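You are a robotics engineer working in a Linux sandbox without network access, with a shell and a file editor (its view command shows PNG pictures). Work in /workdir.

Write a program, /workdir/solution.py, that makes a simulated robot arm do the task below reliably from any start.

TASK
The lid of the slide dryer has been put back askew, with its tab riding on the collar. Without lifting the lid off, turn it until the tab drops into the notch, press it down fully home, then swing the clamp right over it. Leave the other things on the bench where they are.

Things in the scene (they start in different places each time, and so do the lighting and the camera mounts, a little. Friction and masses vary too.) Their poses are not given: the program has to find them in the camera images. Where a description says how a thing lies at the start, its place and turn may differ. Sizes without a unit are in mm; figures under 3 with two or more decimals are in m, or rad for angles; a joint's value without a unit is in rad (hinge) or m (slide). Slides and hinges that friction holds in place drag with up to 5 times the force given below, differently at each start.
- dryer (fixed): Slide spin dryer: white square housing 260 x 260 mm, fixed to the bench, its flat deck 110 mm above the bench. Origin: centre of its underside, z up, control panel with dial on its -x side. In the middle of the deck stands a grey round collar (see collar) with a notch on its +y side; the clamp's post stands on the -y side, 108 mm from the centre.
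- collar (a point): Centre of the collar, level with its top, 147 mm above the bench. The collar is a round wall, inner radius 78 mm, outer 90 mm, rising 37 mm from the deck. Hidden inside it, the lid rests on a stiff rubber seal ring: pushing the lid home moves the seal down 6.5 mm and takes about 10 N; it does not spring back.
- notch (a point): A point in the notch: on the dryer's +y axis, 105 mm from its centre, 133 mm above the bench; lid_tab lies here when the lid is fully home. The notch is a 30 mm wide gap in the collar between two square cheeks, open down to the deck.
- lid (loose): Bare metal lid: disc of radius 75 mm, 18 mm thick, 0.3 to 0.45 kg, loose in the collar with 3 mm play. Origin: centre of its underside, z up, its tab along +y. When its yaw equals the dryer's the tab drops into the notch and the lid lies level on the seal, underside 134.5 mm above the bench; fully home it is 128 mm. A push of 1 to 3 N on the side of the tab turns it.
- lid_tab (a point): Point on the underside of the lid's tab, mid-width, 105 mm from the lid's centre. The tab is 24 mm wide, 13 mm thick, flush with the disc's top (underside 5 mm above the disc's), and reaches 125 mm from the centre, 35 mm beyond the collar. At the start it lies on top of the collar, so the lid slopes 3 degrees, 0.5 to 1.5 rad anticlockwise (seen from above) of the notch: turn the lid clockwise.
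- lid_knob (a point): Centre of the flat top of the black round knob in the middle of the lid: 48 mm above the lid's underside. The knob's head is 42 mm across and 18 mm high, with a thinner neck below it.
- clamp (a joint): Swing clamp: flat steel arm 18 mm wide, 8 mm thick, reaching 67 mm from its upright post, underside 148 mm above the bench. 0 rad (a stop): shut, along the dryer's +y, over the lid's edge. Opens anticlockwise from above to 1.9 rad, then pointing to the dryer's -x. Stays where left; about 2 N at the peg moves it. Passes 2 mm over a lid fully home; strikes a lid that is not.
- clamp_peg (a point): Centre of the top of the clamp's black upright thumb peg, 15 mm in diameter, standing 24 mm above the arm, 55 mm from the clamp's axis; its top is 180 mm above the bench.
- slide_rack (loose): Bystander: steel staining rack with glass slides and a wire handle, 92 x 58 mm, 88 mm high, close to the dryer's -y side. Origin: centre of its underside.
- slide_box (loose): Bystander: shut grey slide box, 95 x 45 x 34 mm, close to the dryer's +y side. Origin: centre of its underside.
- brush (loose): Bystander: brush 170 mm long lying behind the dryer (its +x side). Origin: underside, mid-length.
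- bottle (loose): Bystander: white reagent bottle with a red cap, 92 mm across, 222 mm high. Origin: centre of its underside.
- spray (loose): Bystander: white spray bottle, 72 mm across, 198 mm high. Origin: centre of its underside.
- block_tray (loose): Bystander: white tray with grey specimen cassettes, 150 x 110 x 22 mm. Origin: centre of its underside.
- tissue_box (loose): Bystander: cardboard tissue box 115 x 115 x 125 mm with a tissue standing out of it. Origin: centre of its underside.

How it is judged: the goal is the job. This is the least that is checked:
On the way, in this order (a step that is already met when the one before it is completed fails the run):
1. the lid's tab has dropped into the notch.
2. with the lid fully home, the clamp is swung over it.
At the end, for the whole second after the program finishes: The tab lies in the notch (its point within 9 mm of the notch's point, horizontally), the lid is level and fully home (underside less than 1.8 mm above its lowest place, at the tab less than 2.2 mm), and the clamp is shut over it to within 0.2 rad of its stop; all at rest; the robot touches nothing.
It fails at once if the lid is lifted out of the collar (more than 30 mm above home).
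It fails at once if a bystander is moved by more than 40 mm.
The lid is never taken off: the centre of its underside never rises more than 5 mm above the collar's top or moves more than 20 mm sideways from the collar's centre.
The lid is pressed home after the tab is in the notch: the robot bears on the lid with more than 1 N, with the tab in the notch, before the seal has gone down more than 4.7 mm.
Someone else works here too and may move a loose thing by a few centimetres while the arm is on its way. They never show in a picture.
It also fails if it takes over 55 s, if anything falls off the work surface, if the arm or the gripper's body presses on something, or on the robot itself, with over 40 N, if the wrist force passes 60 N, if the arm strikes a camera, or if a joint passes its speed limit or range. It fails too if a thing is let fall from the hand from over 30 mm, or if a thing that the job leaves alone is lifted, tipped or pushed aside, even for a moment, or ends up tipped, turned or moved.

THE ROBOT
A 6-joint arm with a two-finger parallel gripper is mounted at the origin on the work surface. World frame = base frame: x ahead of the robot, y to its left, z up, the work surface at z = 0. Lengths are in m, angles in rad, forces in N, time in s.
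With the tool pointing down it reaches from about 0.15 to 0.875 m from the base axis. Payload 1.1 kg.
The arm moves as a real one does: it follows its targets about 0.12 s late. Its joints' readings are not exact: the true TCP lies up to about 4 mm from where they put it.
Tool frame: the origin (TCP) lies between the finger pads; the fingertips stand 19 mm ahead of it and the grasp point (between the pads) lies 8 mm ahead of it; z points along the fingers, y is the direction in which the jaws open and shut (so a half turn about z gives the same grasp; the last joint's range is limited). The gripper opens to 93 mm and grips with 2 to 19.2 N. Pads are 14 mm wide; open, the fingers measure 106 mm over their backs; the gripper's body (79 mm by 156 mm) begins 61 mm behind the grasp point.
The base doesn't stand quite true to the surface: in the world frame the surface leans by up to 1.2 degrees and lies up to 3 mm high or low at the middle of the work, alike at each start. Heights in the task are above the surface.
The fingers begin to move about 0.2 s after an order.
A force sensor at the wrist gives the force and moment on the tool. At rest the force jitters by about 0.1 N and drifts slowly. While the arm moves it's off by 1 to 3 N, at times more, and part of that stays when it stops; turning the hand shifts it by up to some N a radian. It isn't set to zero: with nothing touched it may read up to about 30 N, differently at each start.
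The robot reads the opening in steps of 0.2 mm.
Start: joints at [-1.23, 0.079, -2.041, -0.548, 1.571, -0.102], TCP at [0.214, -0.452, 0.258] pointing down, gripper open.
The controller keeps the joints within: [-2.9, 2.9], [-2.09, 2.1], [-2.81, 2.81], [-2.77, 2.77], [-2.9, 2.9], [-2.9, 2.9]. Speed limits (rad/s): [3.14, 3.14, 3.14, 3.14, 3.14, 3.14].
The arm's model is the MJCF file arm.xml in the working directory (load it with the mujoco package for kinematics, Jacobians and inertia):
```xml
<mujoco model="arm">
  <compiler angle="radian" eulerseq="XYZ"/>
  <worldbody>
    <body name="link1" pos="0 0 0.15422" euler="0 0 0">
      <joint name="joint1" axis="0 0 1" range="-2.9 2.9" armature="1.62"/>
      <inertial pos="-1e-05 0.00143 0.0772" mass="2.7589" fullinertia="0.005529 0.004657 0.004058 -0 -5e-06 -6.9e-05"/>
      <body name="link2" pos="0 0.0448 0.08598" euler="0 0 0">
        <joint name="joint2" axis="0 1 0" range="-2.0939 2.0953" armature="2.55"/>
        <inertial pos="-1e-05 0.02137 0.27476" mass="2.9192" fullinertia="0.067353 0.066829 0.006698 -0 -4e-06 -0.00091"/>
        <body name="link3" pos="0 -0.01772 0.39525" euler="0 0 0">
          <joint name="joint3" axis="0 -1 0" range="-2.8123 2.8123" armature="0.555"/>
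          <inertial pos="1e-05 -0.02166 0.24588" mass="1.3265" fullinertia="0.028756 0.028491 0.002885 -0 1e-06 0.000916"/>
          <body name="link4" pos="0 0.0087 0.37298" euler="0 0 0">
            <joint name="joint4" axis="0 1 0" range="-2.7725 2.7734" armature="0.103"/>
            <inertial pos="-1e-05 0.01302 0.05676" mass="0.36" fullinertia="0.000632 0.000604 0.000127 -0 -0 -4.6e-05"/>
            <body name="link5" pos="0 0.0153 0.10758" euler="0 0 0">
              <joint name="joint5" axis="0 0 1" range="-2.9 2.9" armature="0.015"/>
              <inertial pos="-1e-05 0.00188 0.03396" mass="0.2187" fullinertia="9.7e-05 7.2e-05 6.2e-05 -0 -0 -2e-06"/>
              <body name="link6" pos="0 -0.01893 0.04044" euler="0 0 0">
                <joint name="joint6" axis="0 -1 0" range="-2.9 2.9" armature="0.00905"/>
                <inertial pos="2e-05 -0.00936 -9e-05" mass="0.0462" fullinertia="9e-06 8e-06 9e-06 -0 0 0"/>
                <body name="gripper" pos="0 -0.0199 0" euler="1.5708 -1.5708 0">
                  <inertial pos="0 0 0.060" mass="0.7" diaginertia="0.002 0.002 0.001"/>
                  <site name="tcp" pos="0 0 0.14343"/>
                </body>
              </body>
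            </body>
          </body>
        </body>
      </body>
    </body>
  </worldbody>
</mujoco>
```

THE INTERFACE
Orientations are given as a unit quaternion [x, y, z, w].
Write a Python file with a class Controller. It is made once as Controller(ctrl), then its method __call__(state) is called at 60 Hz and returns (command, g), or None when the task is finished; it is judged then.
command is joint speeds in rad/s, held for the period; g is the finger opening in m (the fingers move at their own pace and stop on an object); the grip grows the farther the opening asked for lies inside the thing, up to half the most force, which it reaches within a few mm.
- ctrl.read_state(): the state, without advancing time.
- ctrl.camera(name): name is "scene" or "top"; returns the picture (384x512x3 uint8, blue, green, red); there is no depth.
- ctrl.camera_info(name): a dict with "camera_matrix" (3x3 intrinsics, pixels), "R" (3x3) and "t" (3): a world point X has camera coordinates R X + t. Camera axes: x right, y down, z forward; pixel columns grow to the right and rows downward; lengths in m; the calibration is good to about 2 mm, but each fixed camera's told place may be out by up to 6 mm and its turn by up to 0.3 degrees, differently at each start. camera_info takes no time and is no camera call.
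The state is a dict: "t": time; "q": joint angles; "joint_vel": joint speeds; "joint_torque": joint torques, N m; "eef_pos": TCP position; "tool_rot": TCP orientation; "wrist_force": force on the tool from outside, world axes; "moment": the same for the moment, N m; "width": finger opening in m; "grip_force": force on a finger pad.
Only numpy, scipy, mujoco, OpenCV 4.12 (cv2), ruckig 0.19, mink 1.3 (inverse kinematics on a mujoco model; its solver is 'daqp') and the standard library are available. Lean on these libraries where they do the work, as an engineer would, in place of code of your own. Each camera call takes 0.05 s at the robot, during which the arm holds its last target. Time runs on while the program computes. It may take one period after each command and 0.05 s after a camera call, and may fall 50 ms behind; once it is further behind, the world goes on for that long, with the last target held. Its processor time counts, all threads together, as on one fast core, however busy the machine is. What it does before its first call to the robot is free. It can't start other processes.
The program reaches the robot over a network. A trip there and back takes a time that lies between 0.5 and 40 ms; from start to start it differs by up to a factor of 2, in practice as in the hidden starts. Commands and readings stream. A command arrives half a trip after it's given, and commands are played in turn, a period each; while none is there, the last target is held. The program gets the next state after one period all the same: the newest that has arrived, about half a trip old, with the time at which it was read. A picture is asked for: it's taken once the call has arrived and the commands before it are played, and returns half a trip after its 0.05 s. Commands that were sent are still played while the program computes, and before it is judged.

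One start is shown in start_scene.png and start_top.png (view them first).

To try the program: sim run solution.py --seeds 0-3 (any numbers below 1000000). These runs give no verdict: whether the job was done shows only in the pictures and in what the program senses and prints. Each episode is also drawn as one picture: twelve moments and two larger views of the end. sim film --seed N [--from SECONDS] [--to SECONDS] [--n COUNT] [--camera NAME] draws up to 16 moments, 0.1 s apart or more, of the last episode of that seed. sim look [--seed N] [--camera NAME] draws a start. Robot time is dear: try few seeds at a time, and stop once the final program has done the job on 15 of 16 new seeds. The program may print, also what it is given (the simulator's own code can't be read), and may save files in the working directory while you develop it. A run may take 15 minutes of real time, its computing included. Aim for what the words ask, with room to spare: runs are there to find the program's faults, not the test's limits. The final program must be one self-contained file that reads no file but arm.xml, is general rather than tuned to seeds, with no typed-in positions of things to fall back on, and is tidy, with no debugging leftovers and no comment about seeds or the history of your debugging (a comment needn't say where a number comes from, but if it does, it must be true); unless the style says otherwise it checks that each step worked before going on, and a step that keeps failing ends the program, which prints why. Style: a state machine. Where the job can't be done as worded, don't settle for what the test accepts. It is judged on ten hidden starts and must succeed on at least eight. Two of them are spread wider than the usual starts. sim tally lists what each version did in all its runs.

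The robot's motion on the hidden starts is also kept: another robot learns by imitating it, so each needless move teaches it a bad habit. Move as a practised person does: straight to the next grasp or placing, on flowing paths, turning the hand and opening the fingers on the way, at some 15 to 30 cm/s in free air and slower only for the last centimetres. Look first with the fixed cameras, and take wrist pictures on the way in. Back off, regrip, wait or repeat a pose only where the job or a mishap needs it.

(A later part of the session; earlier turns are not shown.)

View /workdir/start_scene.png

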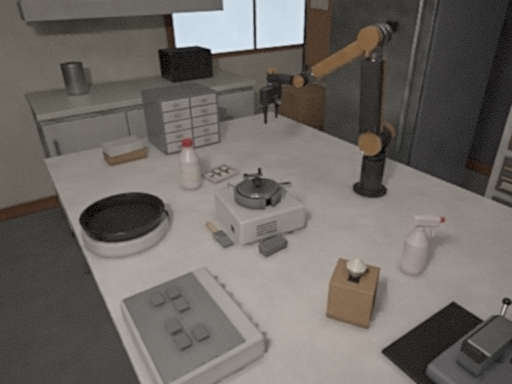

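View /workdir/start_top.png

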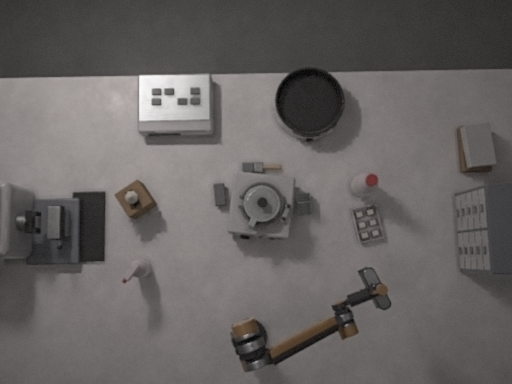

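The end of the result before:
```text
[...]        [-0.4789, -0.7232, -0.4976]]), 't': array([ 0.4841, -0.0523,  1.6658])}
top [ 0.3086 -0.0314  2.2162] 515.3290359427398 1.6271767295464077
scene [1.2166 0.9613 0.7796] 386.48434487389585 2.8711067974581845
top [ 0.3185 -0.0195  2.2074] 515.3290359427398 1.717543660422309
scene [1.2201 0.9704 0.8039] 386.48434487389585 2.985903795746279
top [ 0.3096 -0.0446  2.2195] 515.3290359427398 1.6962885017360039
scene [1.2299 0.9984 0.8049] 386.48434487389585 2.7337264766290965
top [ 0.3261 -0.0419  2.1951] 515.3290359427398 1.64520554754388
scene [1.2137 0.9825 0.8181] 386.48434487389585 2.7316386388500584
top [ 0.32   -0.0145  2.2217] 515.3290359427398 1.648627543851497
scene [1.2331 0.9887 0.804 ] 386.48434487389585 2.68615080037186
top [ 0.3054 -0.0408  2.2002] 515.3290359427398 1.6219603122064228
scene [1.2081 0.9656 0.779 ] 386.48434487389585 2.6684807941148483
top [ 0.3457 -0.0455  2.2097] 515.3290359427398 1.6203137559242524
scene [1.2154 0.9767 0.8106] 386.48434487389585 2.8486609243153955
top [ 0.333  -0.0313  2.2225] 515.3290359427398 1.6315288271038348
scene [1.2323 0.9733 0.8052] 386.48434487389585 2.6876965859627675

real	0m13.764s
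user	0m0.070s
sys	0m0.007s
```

```bash
cd /workdir; i=0; for h in 9f8c2e d037f3 6ca11f 4f8ac5 d8a830 d2896e b428bb a51e08; do [ -f data/cap_$h.pkl ] && mv data/cap_$h.pkl data/s$i.pkl; i=$((i+1)); done; ls data
cat > dev/view.py <<'E'
import pickle,numpy as np,cv2
def proj(I,X):
    c=X@np.array(I['R']).T+I['t']; u=c@np.array(I['camera_matrix']).T; return u[...,:2]/u[...,2:]
T=[];S=[]
for s in range(8):
    d=pickle.load(open(f'data/s{s}.pkl','rb'))
    for n,L,h in(('top',T,70),('scene',S,70)):
        im=np.mean(d[n],0); u=proj(d[n+'_info'],np.array([.55,0,.12])).astype(int)
        c=im[u[1]-h:u[1]+h,u[0]-h:u[0]+h]; c=c*240/np.percentile(c,99.5)
        L.append(cv2.resize(np.clip(c,0,255).astype(np.uint8),(490,490),interpolation=cv2.INTER_CUBIC))
for n,L in(('T',T),('S',S)): cv2.imwrite(f'/tmp/{n}.png',np.vstack([np.hstack(L[:4]),np.hstack(L[4:])]))
E
python dev/view.py
```

View /tmp/T.png

View /tmp/S.png

```text
s0.pkl
s1.pkl
s2.pkl
s3.pkl
s4.pkl
s5.pkl
s6.pkl
s7.pkl
```

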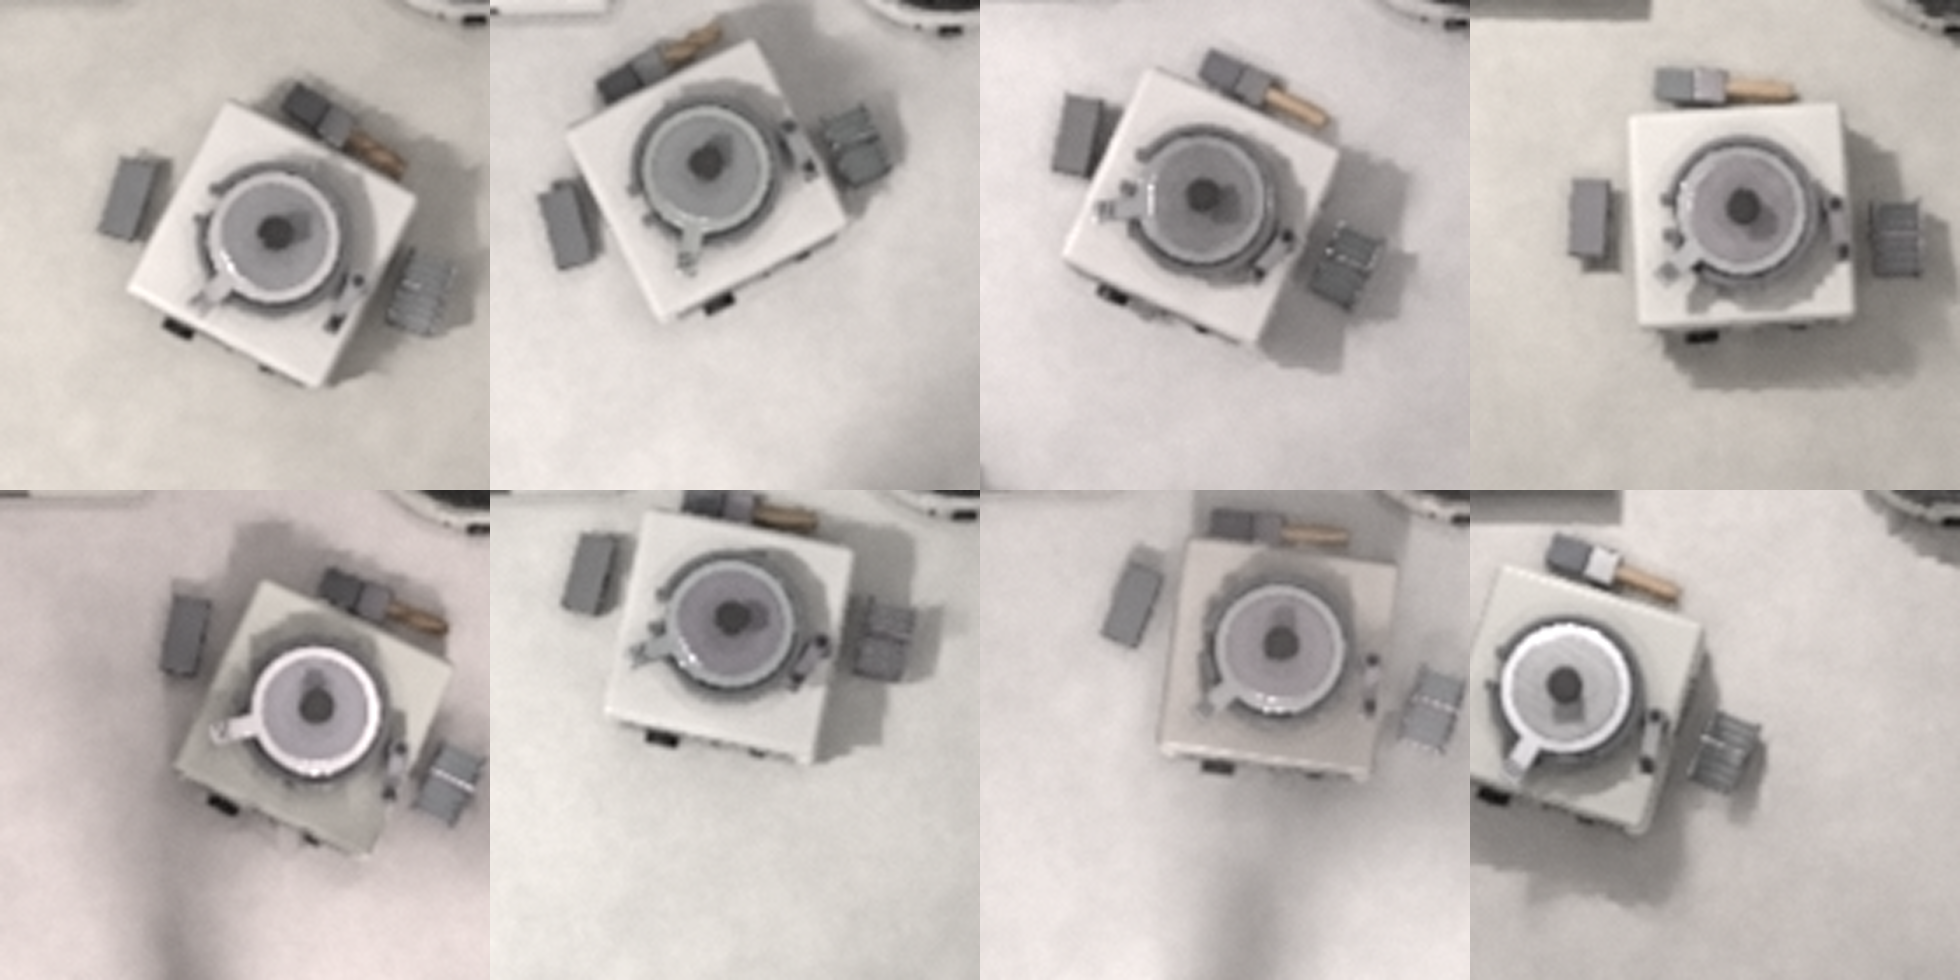

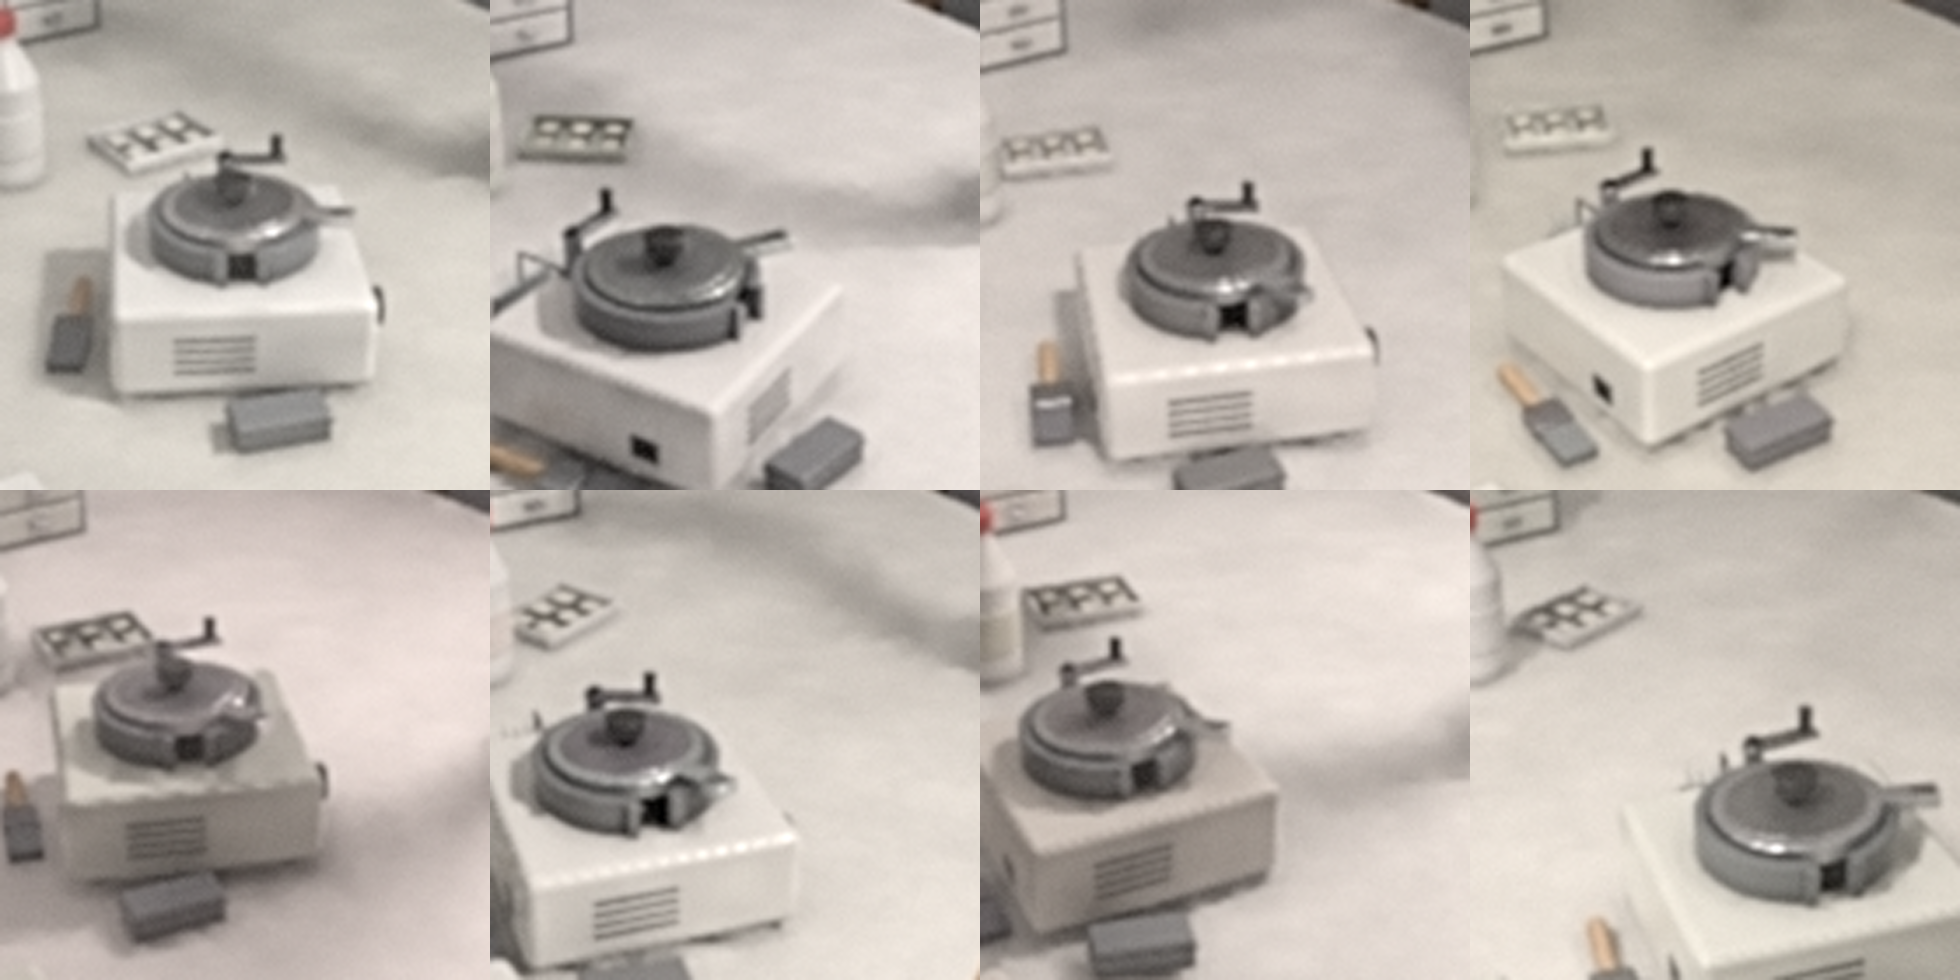

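```bash
cd /workdir; cat > dev/p1.py <<'E'
import pickle,numpy as np,cv2,time
from scipy.ndimage import map_coordinates
from scipy.optimize import minimize
def proj(I,X):
    c=X@np.array(I['R']).T+I['t']; u=c@np.array(I['camera_matrix']).T; return u[...,:2]/u[...,2:]
def samp(im,I,X,o=1):
    u=proj(I,X); return map_coordinates(im,[u[...,1],u[...,0]],order=o,mode='nearest')
def rz(a): return np.array([[np.cos(a),-np.sin(a),0],[np.sin(a),np.cos(a),0],[0,0,1]])
out=[]
for s in range(8):
    d=pickle.load(open(f'data/s{s}.pkl','rb')); I=d['top_info']; g=np.mean(d['top'],(0,3)); L=np.log(g+5)
    xs=np.arange(0.1,1,.003); ys=np.arange(-.7,.7,.003)
    X=np.stack(np.broadcast_arrays(xs[:,None],ys[None],.16),-1); R=samp(L,I,X).astype('f4')
    k=np.arange(-34,35)*.003; r=np.hypot(k[:,None],k); T=np.select([r<.021,r<.075,r<.09],[-1,0,-.5],.1).astype('f4')
    M=cv2.matchTemplate(R,cv2.GaussianBlur(T,(0,0),1),cv2.TM_CCOEFF_NORMED); i,j=np.unravel_index(M.argmax(),M.shape)
    c=np.array([xs[i+34],ys[j+34],0]); b=M.max(); M[max(i-15,0):i+15,j-15:j+15]=0
    t=np.linspace(-.11,.11,40); 
    P=np.array([np.stack([0*t+.13,t,0*t+.108],1)@rz(k*np.pi/2).T for k in range(4)]); N=np.array([rz(k*np.pi/2)[:,0] for k in range(4)])[:,None]*.003
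    def sc(p):
        o=np.array([p[0],p[1],0]); return np.sqrt(np.abs(samp(L,I,(P+N)@rz(p[2]).T+o)-samp(L,I,(P-N)@rz(p[2]).T+o))).mean()
    A=np.arange(-.78,.78,.02); a=A[np.argmax([sc([c[0],c[1],a]) for a in A])]
    x0=np.array([c[0],c[1],a]); p=minimize(lambda p:-sc(p),x0,method='Nelder-Mead',options=dict(initial_simplex=np.vstack([x0,x0+np.diag([.003,.003,.02])]))).x
    print(s,round(b,2),round(M.max(),2),c.round(3),p.round(4))
    k=np.linspace(.16,-.16,640); G=np.stack(np.broadcast_arrays(k[:,None],k[None],.147),-1)@rz(p[2]).T+[p[0],p[1],0]
    v=samp(g,I,G,3); out.append(v*235/np.percentile(v,99))
out.append(np.mean(out,0))
o=[]
for v in out:
    v=cv2.cvtColor(np.clip(v,0,255).astype('u1'),cv2.COLOR_GRAY2BGR)
    for r in (90,105,125):
        for a in np.arange(0,6.28,.1): cv2.circle(v,(int(320+2*r*np.cos(a)),int(320+2*r*np.sin(a))),1,(0,0,255),-1)
    o.append(v)
cv2.imwrite('/tmp/R.png',np.vstack([np.hstack(o[i:i+3]) for i in (0,3,6)]))
E
python dev/p1.py
```

View /tmp/R.png

```text
0 0.63 0.33 [ 0.556 -0.034  0.   ] [ 0.5564 -0.0303 -0.4846]
1 0.67 0.36 [0.643 0.032 0.   ] [0.6386 0.0378 0.4518]
2 0.64 0.47 [0.601 0.026 0.   ] [ 0.6012  0.0332 -0.3824]
3 0.64 0.35 [ 0.586 -0.031  0.   ] [ 0.59   -0.0266  0.082 ]
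4 0.59 0.46 [ 0.58  -0.079  0.   ] [ 0.5788 -0.0793 -0.4068]
5 0.68 0.41 [0.679 0.005 0.   ] [ 0.6787  0.0115 -0.2238]
6 0.76 0.33 [ 0.652 -0.058  0.   ] [ 0.6505 -0.0603 -0.147 ]
7 0.59 0.38 [0.598 0.176 0.   ] [ 0.5983  0.1746 -0.2247]
```

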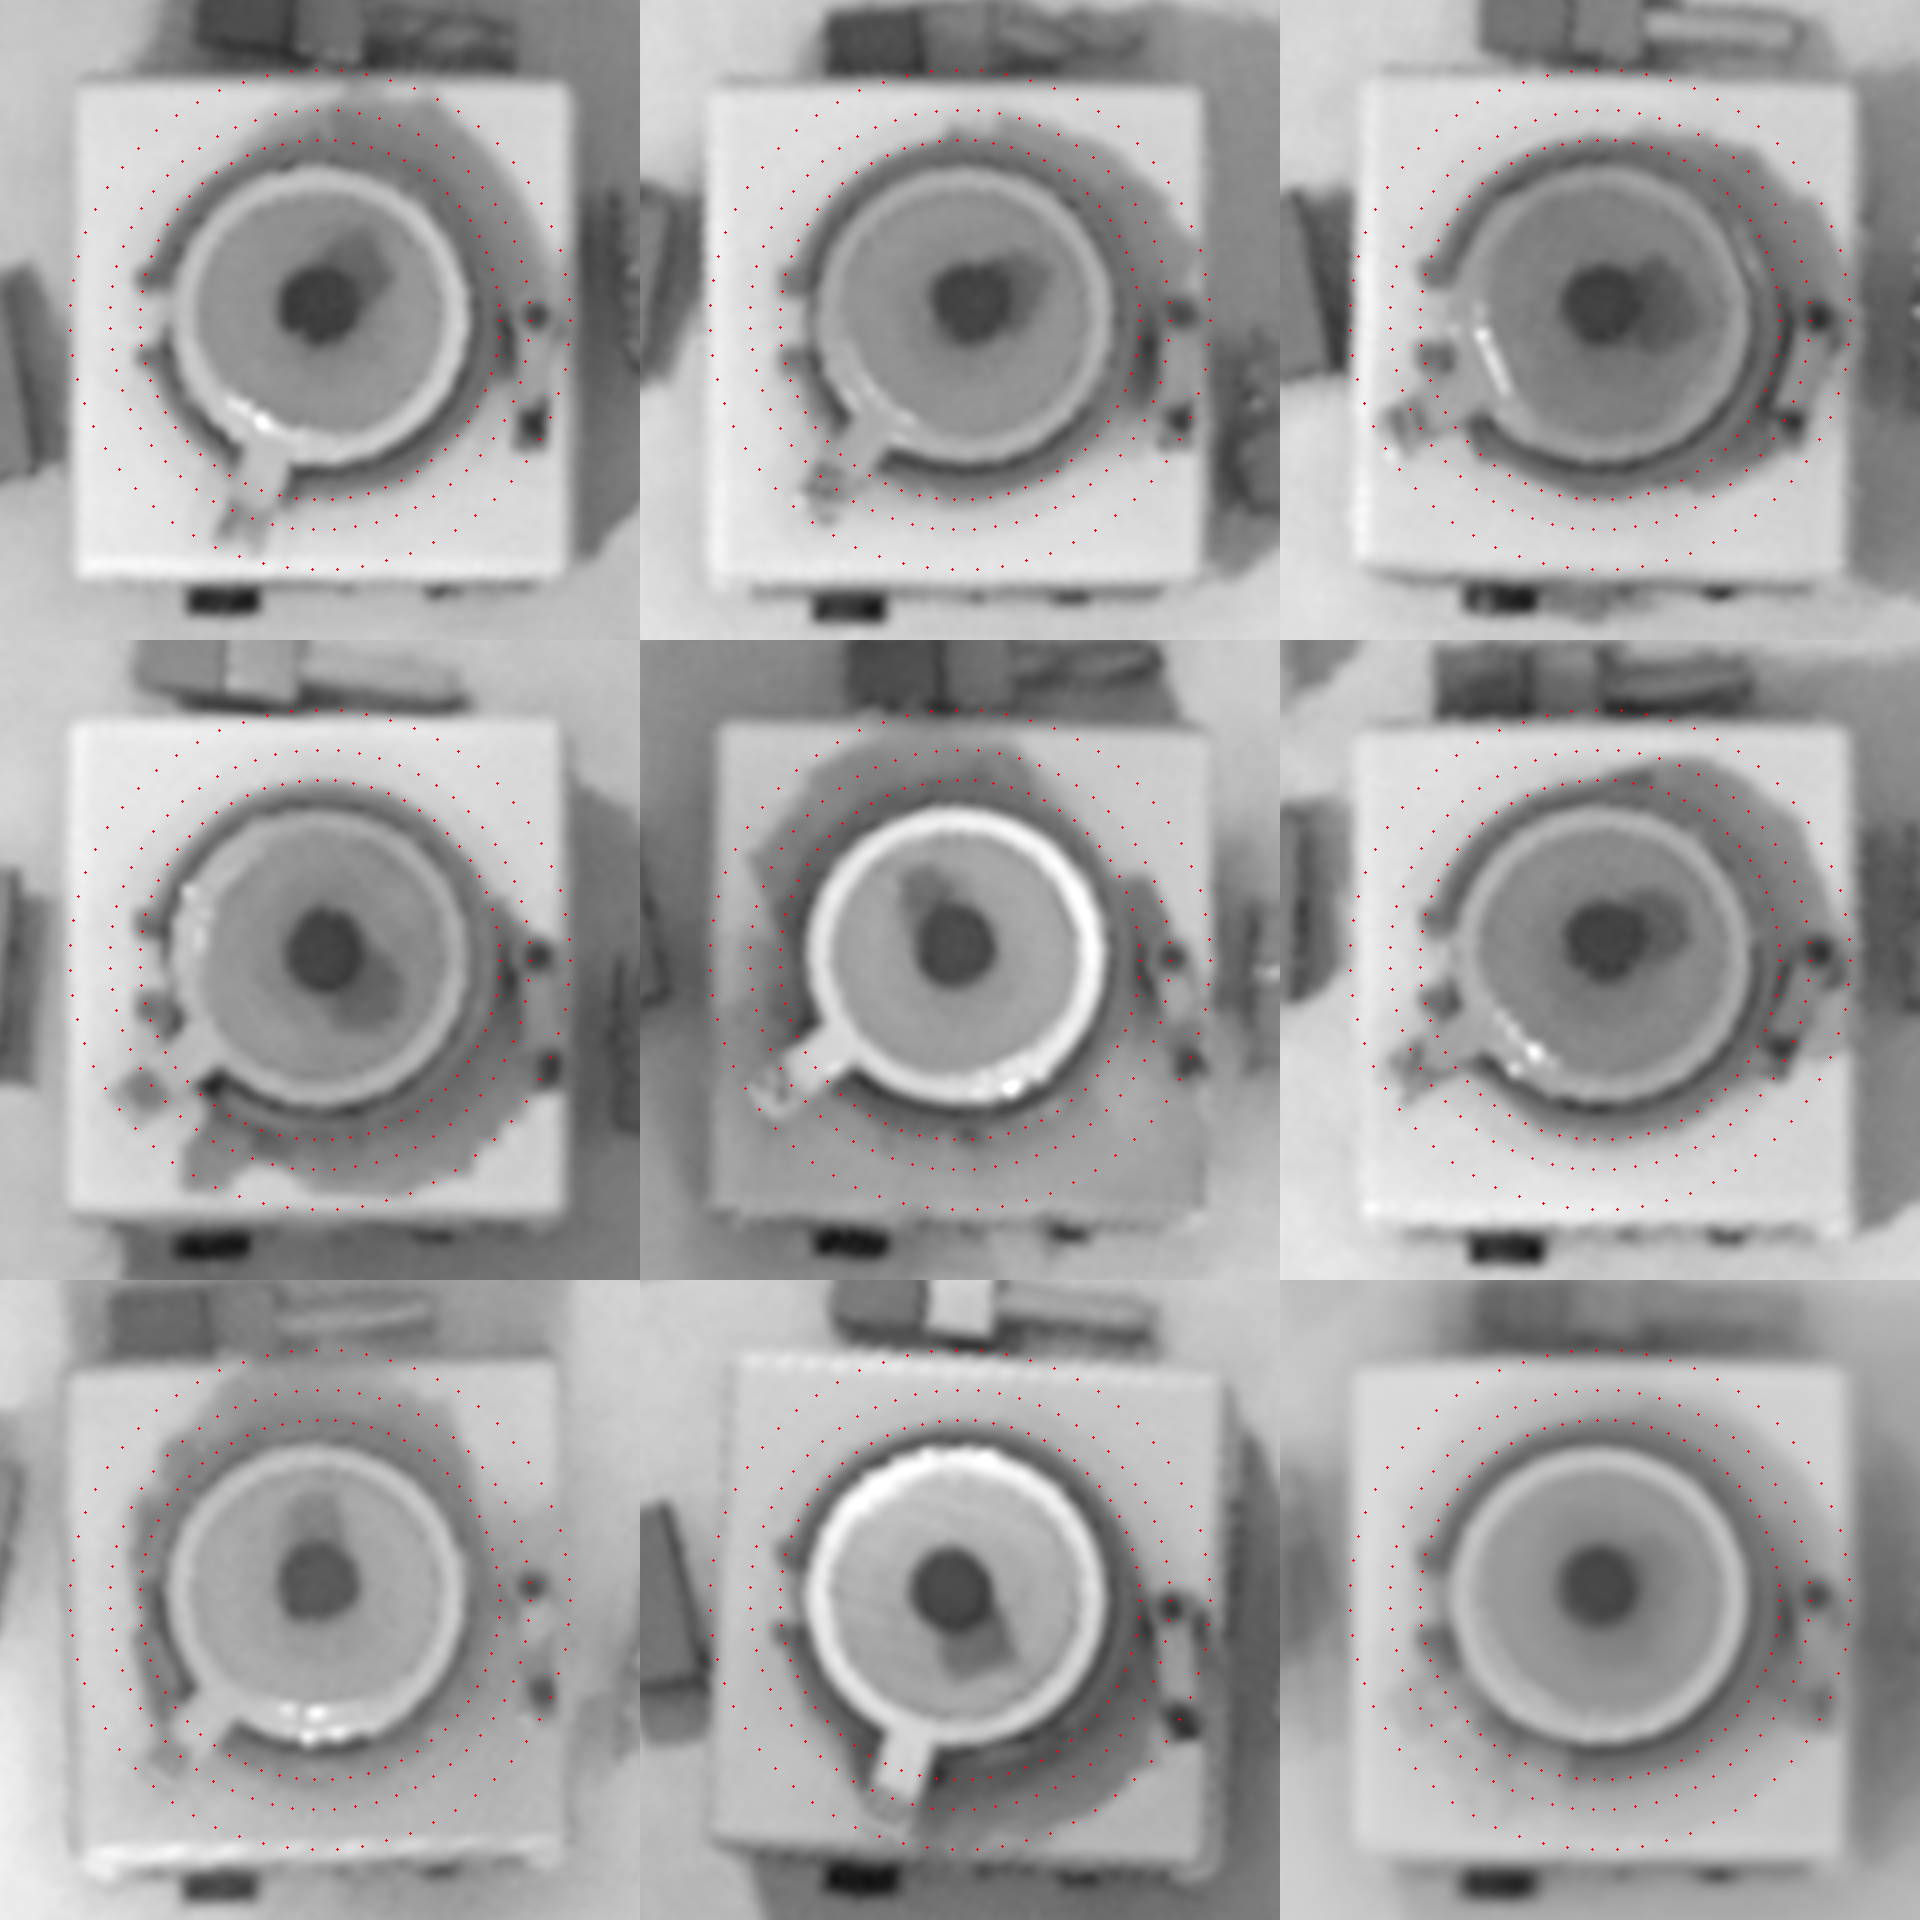

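```bash
cd /workdir; cat > dev/head.py <<'E'
"""Seat the slide dryer's lid and clamp it.

The two fixed cameras locate the dryer, the lid's tab and the clamp. The shut
fingers then push the tab round the outside of the collar until it is caught in
the notch, press the lid home by its knob and sweep the clamp over it.
"""
import cv2
import mujoco
import numpy as np
from scipy.ndimage import map_coordinates, uniform_filter1d
from scipy.spatial.transform import Rotation

# The dryer's dimensions (m); heights are above the bench.
HOUSING_HALF, DECK_Z = 0.130, 0.110
COLLAR_R, COLLAR_Z, NOTCH_HALF = 0.090, 0.147, 0.015
LID_R, LID_TOP_Z, LID_ASKEW_TOP_Z = 0.075, 0.1525, 0.156
TAB_HALF, TAB_REACH, TAB_RIDING_TOP_Z = 0.012, 0.125, 0.161
KNOB_R, KNOB_Z, KNOB_ASKEW_Z = 0.021, 0.1825, 0.186
SEAL_TRAVEL = 0.0065
POST_Y, CLAMP_HALF, CLAMP_TOP_Z, CLAMP_OPEN = -0.108, 0.009, 0.156, 1.9
PEG_ARM, PEG_R, PEG_Z = 0.055, 0.0075, 0.180

UP = np.array([0.0, 0.0, 1.0])


def xyz(x, y, z):
    return np.stack(np.broadcast_arrays(x, y, z), -1).astype(float)


def ring(radius, angles, z):
    return xyz(radius * np.cos(angles), radius * np.sin(angles), z)


def turned(points, angle):
    """Points turned anticlockwise about z; broadcasts over an array of angles."""
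    x, y, z = np.moveaxis(np.asarray(points, float), -1, 0)
    c, s = np.cos(angle), np.sin(angle)
    return xyz(c * x - s * y, s * x + c * y, z)


# ------------------------------------------------------------------ vision

class View:
    """A camera's picture as log brightness, sampled at world points."""

    def __init__(self, ctrl, name, frames=1):
        info = ctrl.camera_info(name)
        matrix, rot, shift = (np.asarray(info[k]) for k in ("camera_matrix", "R", "t"))
        self.linear, self.shift = matrix @ rot, matrix @ shift
        self.eye = -rot.T @ shift
        pictures = [ctrl.camera(name) for _ in range(frames)]
        grey = sum(p.astype(np.float32) @ np.ones(3, np.float32) for p in pictures)
        self.image = np.log(grey / (3 * frames) + 5)

    def pixels(self, points):
        p = points @ self.linear.T + self.shift
        return p[..., :2] / p[..., 2:]

    def at(self, points):
        p = self.pixels(points)
        return map_coordinates(self.image, [p[..., 1], p[..., 0]], order=1, mode="nearest")

    def contrast(self, bright, dark):
        """How much brighter one point is than another, saturating at +-1."""
        step = self.at(bright) - self.at(dark)
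        return step / (np.abs(step) + 0.3)

    def bearing(self, point):
        """Compass direction from a point to the camera."""
        return np.arctan2(self.eye[1] - point[1], self.eye[0] - point[0])


def search_lid(top):
    """Rough place and match of the knob-lid-collar rings within the arm's reach."""
    step, half = 0.004, 26
    xs, ys = np.arange(0.1, 1.0, step), np.arange(-0.8, 0.8, step)
    plan = top.at(xyz(xs[:, None], ys, LID_ASKEW_TOP_Z))
    k = np.arange(-half, half + 1) * step
    r = np.hypot(k[:, None], k)
    rings = np.select([r < KNOB_R, r < LID_R, r < COLLAR_R], [-1, 0, -0.5], 0.1)
    rings = cv2.GaussianBlur(rings.astype(np.float32), (0, 0), 0.8)
    match = cv2.matchTemplate(plan, rings, cv2.TM_CCOEFF_NORMED)
    _, best, _, (j, i) = cv2.minMaxLoc(match)
    return xyz(xs[i + half], ys[j + half], 0), best


def outline_score(view, centres, from_above):
    """Match of the round parts' outlines for each candidate centre."""
    centres = centres[:, None]
    facing = view.bearing(centres[0, 0])

    def dark_disc(radius, angles, z, width=0.003):
        return view.contrast(centres + ring(radius + width, angles, z),
                             centres + ring(radius - width, angles, z)).mean(-1)

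    around = np.linspace(0, 2 * np.pi, 48, endpoint=False)
    near = facing + np.linspace(-1.4, 1.4, 24)
    if from_above:
        return (dark_disc(COLLAR_R, near, DECK_Z) + dark_disc(COLLAR_R, near + np.pi, COLLAR_Z)
                + dark_disc(KNOB_R, around, KNOB_ASKEW_Z)
                - 4 * dark_disc(LID_R, around, LID_ASKEW_TOP_Z)) / 7
    flanks = facing + np.repeat([-1.5, 1.5], 8)
    heights = np.tile(np.linspace(DECK_Z, COLLAR_Z, 8), 2)
    return (dark_disc(COLLAR_R, near, DECK_Z, 0.005)
            + dark_disc(COLLAR_R, near + np.pi, COLLAR_Z, 0.005)
            + dark_disc(COLLAR_R, flanks, heights)) / 3


def fit_centre(view, centre, span, from_above):
    """Coarse-to-fine search for the dryer's centre as one camera sees it."""
    k = np.linspace(-1, 1, 13)
    offsets = xyz(k[:, None], k, 0).reshape(-1, 3)
    for reach in (span, span / 6):
        candidates = centre + reach * offsets
        scores = outline_score(view, candidates, from_above)
        centre = candidates[scores.argmax()]
    return centre, scores.max()


def spot_score(view, places, radius):
    """How much each place looks like a dark round spot seen from above."""
    around = np.linspace(0, 2 * np.pi, 12, endpoint=False)
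    places = places[..., None, :]
    rim = view.contrast(places + ring(radius + 0.003, around, 0),
                        places + ring(radius / 3, around, 0))
    return rim.mean(-1) - 0.5 * rim.std(-1)


def bar_score(view, places, across):
    """How much each place is darker than both its neighbours at +-across."""
    return np.minimum(view.contrast(places + across, places + across / 3),
                      view.contrast(places - across, places - across / 3))


class Dryer:
    """The dryer's pose. Each camera keeps its own centre, which absorbs its mounting error."""

    def __init__(self, top, scene):
        rough, match = search_lid(top)
        self.top_centre, top_fit = fit_centre(top, rough, 0.010, True)
        self.scene_centre, scene_fit = fit_centre(scene, self.top_centre, 0.033, False)
        self.found = match > 0.35 and top_fit > 0.2 and scene_fit > 0.2
        self.centre = self._triangulate(top, scene)
        self.yaw = self._fit_yaw(top, scene)
        self.dbg = (match, top_fit, scene_fit)  #DBG

    def _triangulate(self, top, scene):
        """Least-squares meeting point of the two sight lines, near the known height."""
        rows, targets = [UP[None] / 0.004], [[0.0]]
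        for view, centre in ((top, self.top_centre), (scene, self.scene_centre)):
            ray = centre + COLLAR_Z * UP - view.eye
            distance = np.linalg.norm(ray)
            sigma = np.hypot(0.003, 0.0025 * distance)
            across = (np.eye(3) - np.outer(ray, ray) / distance**2) / sigma
            rows.append(across)
            targets.append(across @ centre)
        return np.linalg.lstsq(np.vstack(rows), np.concatenate(targets), rcond=None)[0]

    def _fit_yaw(self, top, scene):
        """The yaw at which housing edges, clamp post, peg and notch agree best."""
        coarse = np.arange(-np.pi, np.pi, 0.04)
        fine = coarse[self._yaw_score(top, scene, coarse).argmax()] + np.linspace(-0.06, 0.06, 25)
        return fine[self._yaw_score(top, scene, fine).argmax()]

    def _yaw_score(self, top, scene, yaws):
        yaws = yaws[:, None]
        along = np.tile(np.linspace(-0.11, 0.11, 16), 4)
        sides = yaws + np.repeat(np.arange(4) * np.pi / 2, 16)
        inner, outer = (self.top_centre + turned(xyz(HOUSING_HALF + d, along, DECK_Z), sides)
                        for d in (-0.005, 0.003))
        housing = np.abs(top.contrast(inner, outer)).mean(-1)
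        post = spot_score(top, self.top_centre + turned([0, POST_Y, CLAMP_TOP_Z], yaws), PEG_R)
        gap = self.scene_centre + turned(xyz(0, 0.084, np.linspace(0.120, 0.134, 4)), yaws)
        notch = bar_score(scene, gap, turned([1.4 * NOTCH_HALF, 0, 0], yaws)).mean(-1)
        peg = self._peg_score(top, scene, yaws, np.arange(0, CLAMP_OPEN + 0.1, 0.06)).max(-1)
        return 2 * housing + post[:, 0] + 0.5 * notch + peg

    def _peg_score(self, top, scene, yaw, angles):
        pegs = turned(turned([0, PEG_ARM, PEG_Z], angles) + [0, POST_Y, 0], yaw)
        across = ring(PEG_R + 0.003, scene.bearing(self.scene_centre) + np.pi / 2, 0)
        upright = [bar_score(scene, self.scene_centre + pegs - drop * UP, across)
                   for drop in (0.002, 0.008, 0.014)]
        return (spot_score(top, self.top_centre + pegs, PEG_R) + np.mean(upright, 0)) / 2

    def clamp_angle(self, top, scene):
        """The clamp's opening angle and the strength of the match."""
        angles = np.arange(-0.1, CLAMP_OPEN + 0.1, 0.01)
        scores = self._peg_score(top, scene, self.yaw, angles)
        return angles[scores.argmax()], scores.max()

    def tab_angle(self, top, lowest):
        """The tab's angle from the notch, where it bridges the dark collar, and the match."""
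        angles = np.arange(lowest, 2.1, 0.01)
        radii = np.linspace(LID_R + 0.004, COLLAR_R - 0.003, 4)

        def strip(x):
            return self.top_centre + turned(xyz(x, np.sqrt(radii**2 - x**2), TAB_RIDING_TOP_Z),
                                            self.yaw + angles[:, None])

        left, right = (top.contrast(strip(s * (TAB_HALF - 0.005)), strip(s * (TAB_HALF + 0.005)))
                       .mean(-1) for s in (-1, 1))
        scores = (left + right + np.minimum(left, right)) / 3
        self.tabs = (angles, scores)  #DBG
        return angles[scores.argmax()], scores.max()

    def world(self, points):
        return self.centre + turned(points, self.yaw)

    def local(self, point):
        return turned(point - self.centre, -self.yaw)
E
cat > dev/pt.py <<'E'
import sys,pickle,time,glob; sys.path.insert(0,'dev')
from head import *
np.set_printoptions(precision=3,suppress=True)
class C:
    def __init__(s,d): s.d=d; s.i=0
    def camera_info(s,n): return s.d[n+'_info']
    def camera(s,n): s.i+=1; return s.d[n][s.i%len(s.d[n])]
def second(a,s,w): return s[np.abs(a-a[s.argmax()])>w].max()
O=[]
for f in sys.argv[1:]:
    d=pickle.load(open(f,'rb')); c=C(d); t=time.process_time()
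    T,S=View(c,'top'),View(c,'scene'); D=Dryer(T,S); ca,cs=D.clamp_angle(T,S); ta,ts=D.tab_angle(T,.25); t=time.process_time()-t
    Y=np.arange(-np.pi,np.pi,.02); ys=D._yaw_score(T,S,Y)
    print(f[5:],'%.2fs'%t,np.array(D.dbg),D.centre,'d',((D.scene_centre-D.top_centre)*1e3).round(1)[:2],'yaw %.3f (%.2f/%.2f) clamp %.2f (%.2f) tab %.2f (%.2f/%.2f)'%(D.yaw,ys.max(),second(Y,ys,.25),ca,cs,ta,ts,second(*D.tabs,.2)))
    for V,n,o in((T,'top',D.top_centre),(S,'scene',D.scene_centre)):
        u=V.pixels(o+UP*.14).astype(int)-40; im=d[n][0][u[1]:u[1]+80,u[0]:u[0]+80]*1.; im=cv2.resize(np.clip(im*240/np.percentile(im,99),0,255).astype('u1'),None,fx=6,fy=6,interpolation=cv2.INTER_CUBIC)
        A=np.arange(0,6.28,.15); k=np.linspace(.075,.125,6)
        P=np.vstack([ring(.09,A,.147),ring(.09,A,.11)[:0 if n=='top' else 99],ring(.13*2**.5,np.pi/4+np.arange(4)*np.pi/2,.11),[[0,POST_Y,.156]],turned([[0,.055,.18],[0,.055,.156]],ca)+[0,POST_Y,0],turned(xyz(.012,k,.161),ta),turned(xyz(-.012,k,.161),ta),xyz(.015,.09,np.linspace(.11,.147,5)),xyz(-.015,.09,np.linspace(.11,.147,5))])
        for p in (V.pixels(o+turned(P,D.yaw))-u+.5)*6: cv2.circle(im,tuple(int(x) for x in p),2,(0,0,255),-1)
        O.append(im)
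while len(O)%4: O.append(O[0]*0)
cv2.imwrite('/tmp/O.png',np.vstack([np.hstack(O[i:i+4]) for i in range(0,min(len(O),16),4)]))
E
python dev/pt.py data/s?.pkl
```

View /tmp/O.png

```text
s0.pkl 0.12s [0.609 0.482 0.443] [ 0.552 -0.03   0.001] d [-11.9  -1.8] yaw -0.482 (2.63/1.23) clamp 1.54 (0.66) tab 1.22 (0.64/0.17)
s1.pkl 0.09s [0.667 0.456 0.433] [ 0.65   0.033 -0.002] d [17.4  0. ] yaw 0.443 (1.69/1.17) clamp 1.49 (0.67) tab 0.91 (0.64/0.13)
s2.pkl 0.08s [0.641 0.403 0.445] [ 0.599  0.038 -0.002] d [ 0.  18.3] yaw -0.407 (2.47/1.20) clamp 1.38 (0.63) tab 0.55 (0.55/0.19)
s3.pkl 0.07s [0.644 0.438 0.42 ] [ 0.589 -0.023 -0.002] d [ 3.7 13.8] yaw 0.093 (2.29/1.16) clamp 1.67 (0.60) tab 0.65 (0.67/0.24)
s4.pkl 0.07s [0.573 0.514 0.43 ] [ 0.583 -0.079 -0.001] d [5.5 0.9] yaw -0.407 (2.32/0.90) clamp 1.70 (0.63) tab 0.66 (0.75/0.14)
s5.pkl 0.07s [0.679 0.443 0.462] [ 0.683  0.008 -0.001] d [5.5 0. ] yaw -0.207 (2.44/1.02) clamp 1.22 (0.64) tab 0.53 (0.59/0.16)
s6.pkl 0.07s [0.757 0.425 0.458] [ 0.656 -0.058 -0.002] d [9.2 8.2] yaw -0.117 (2.02/0.75) clamp 1.62 (0.62) tab 0.82 (0.61/0.27)
s7.pkl 0.07s [0.592 0.548 0.431] [ 0.594  0.178 -0.   ] d [-5.5  5.5] yaw -0.282 (2.39/0.98) clamp 1.73 (0.61) tab 1.32 (0.75/0.32)
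```

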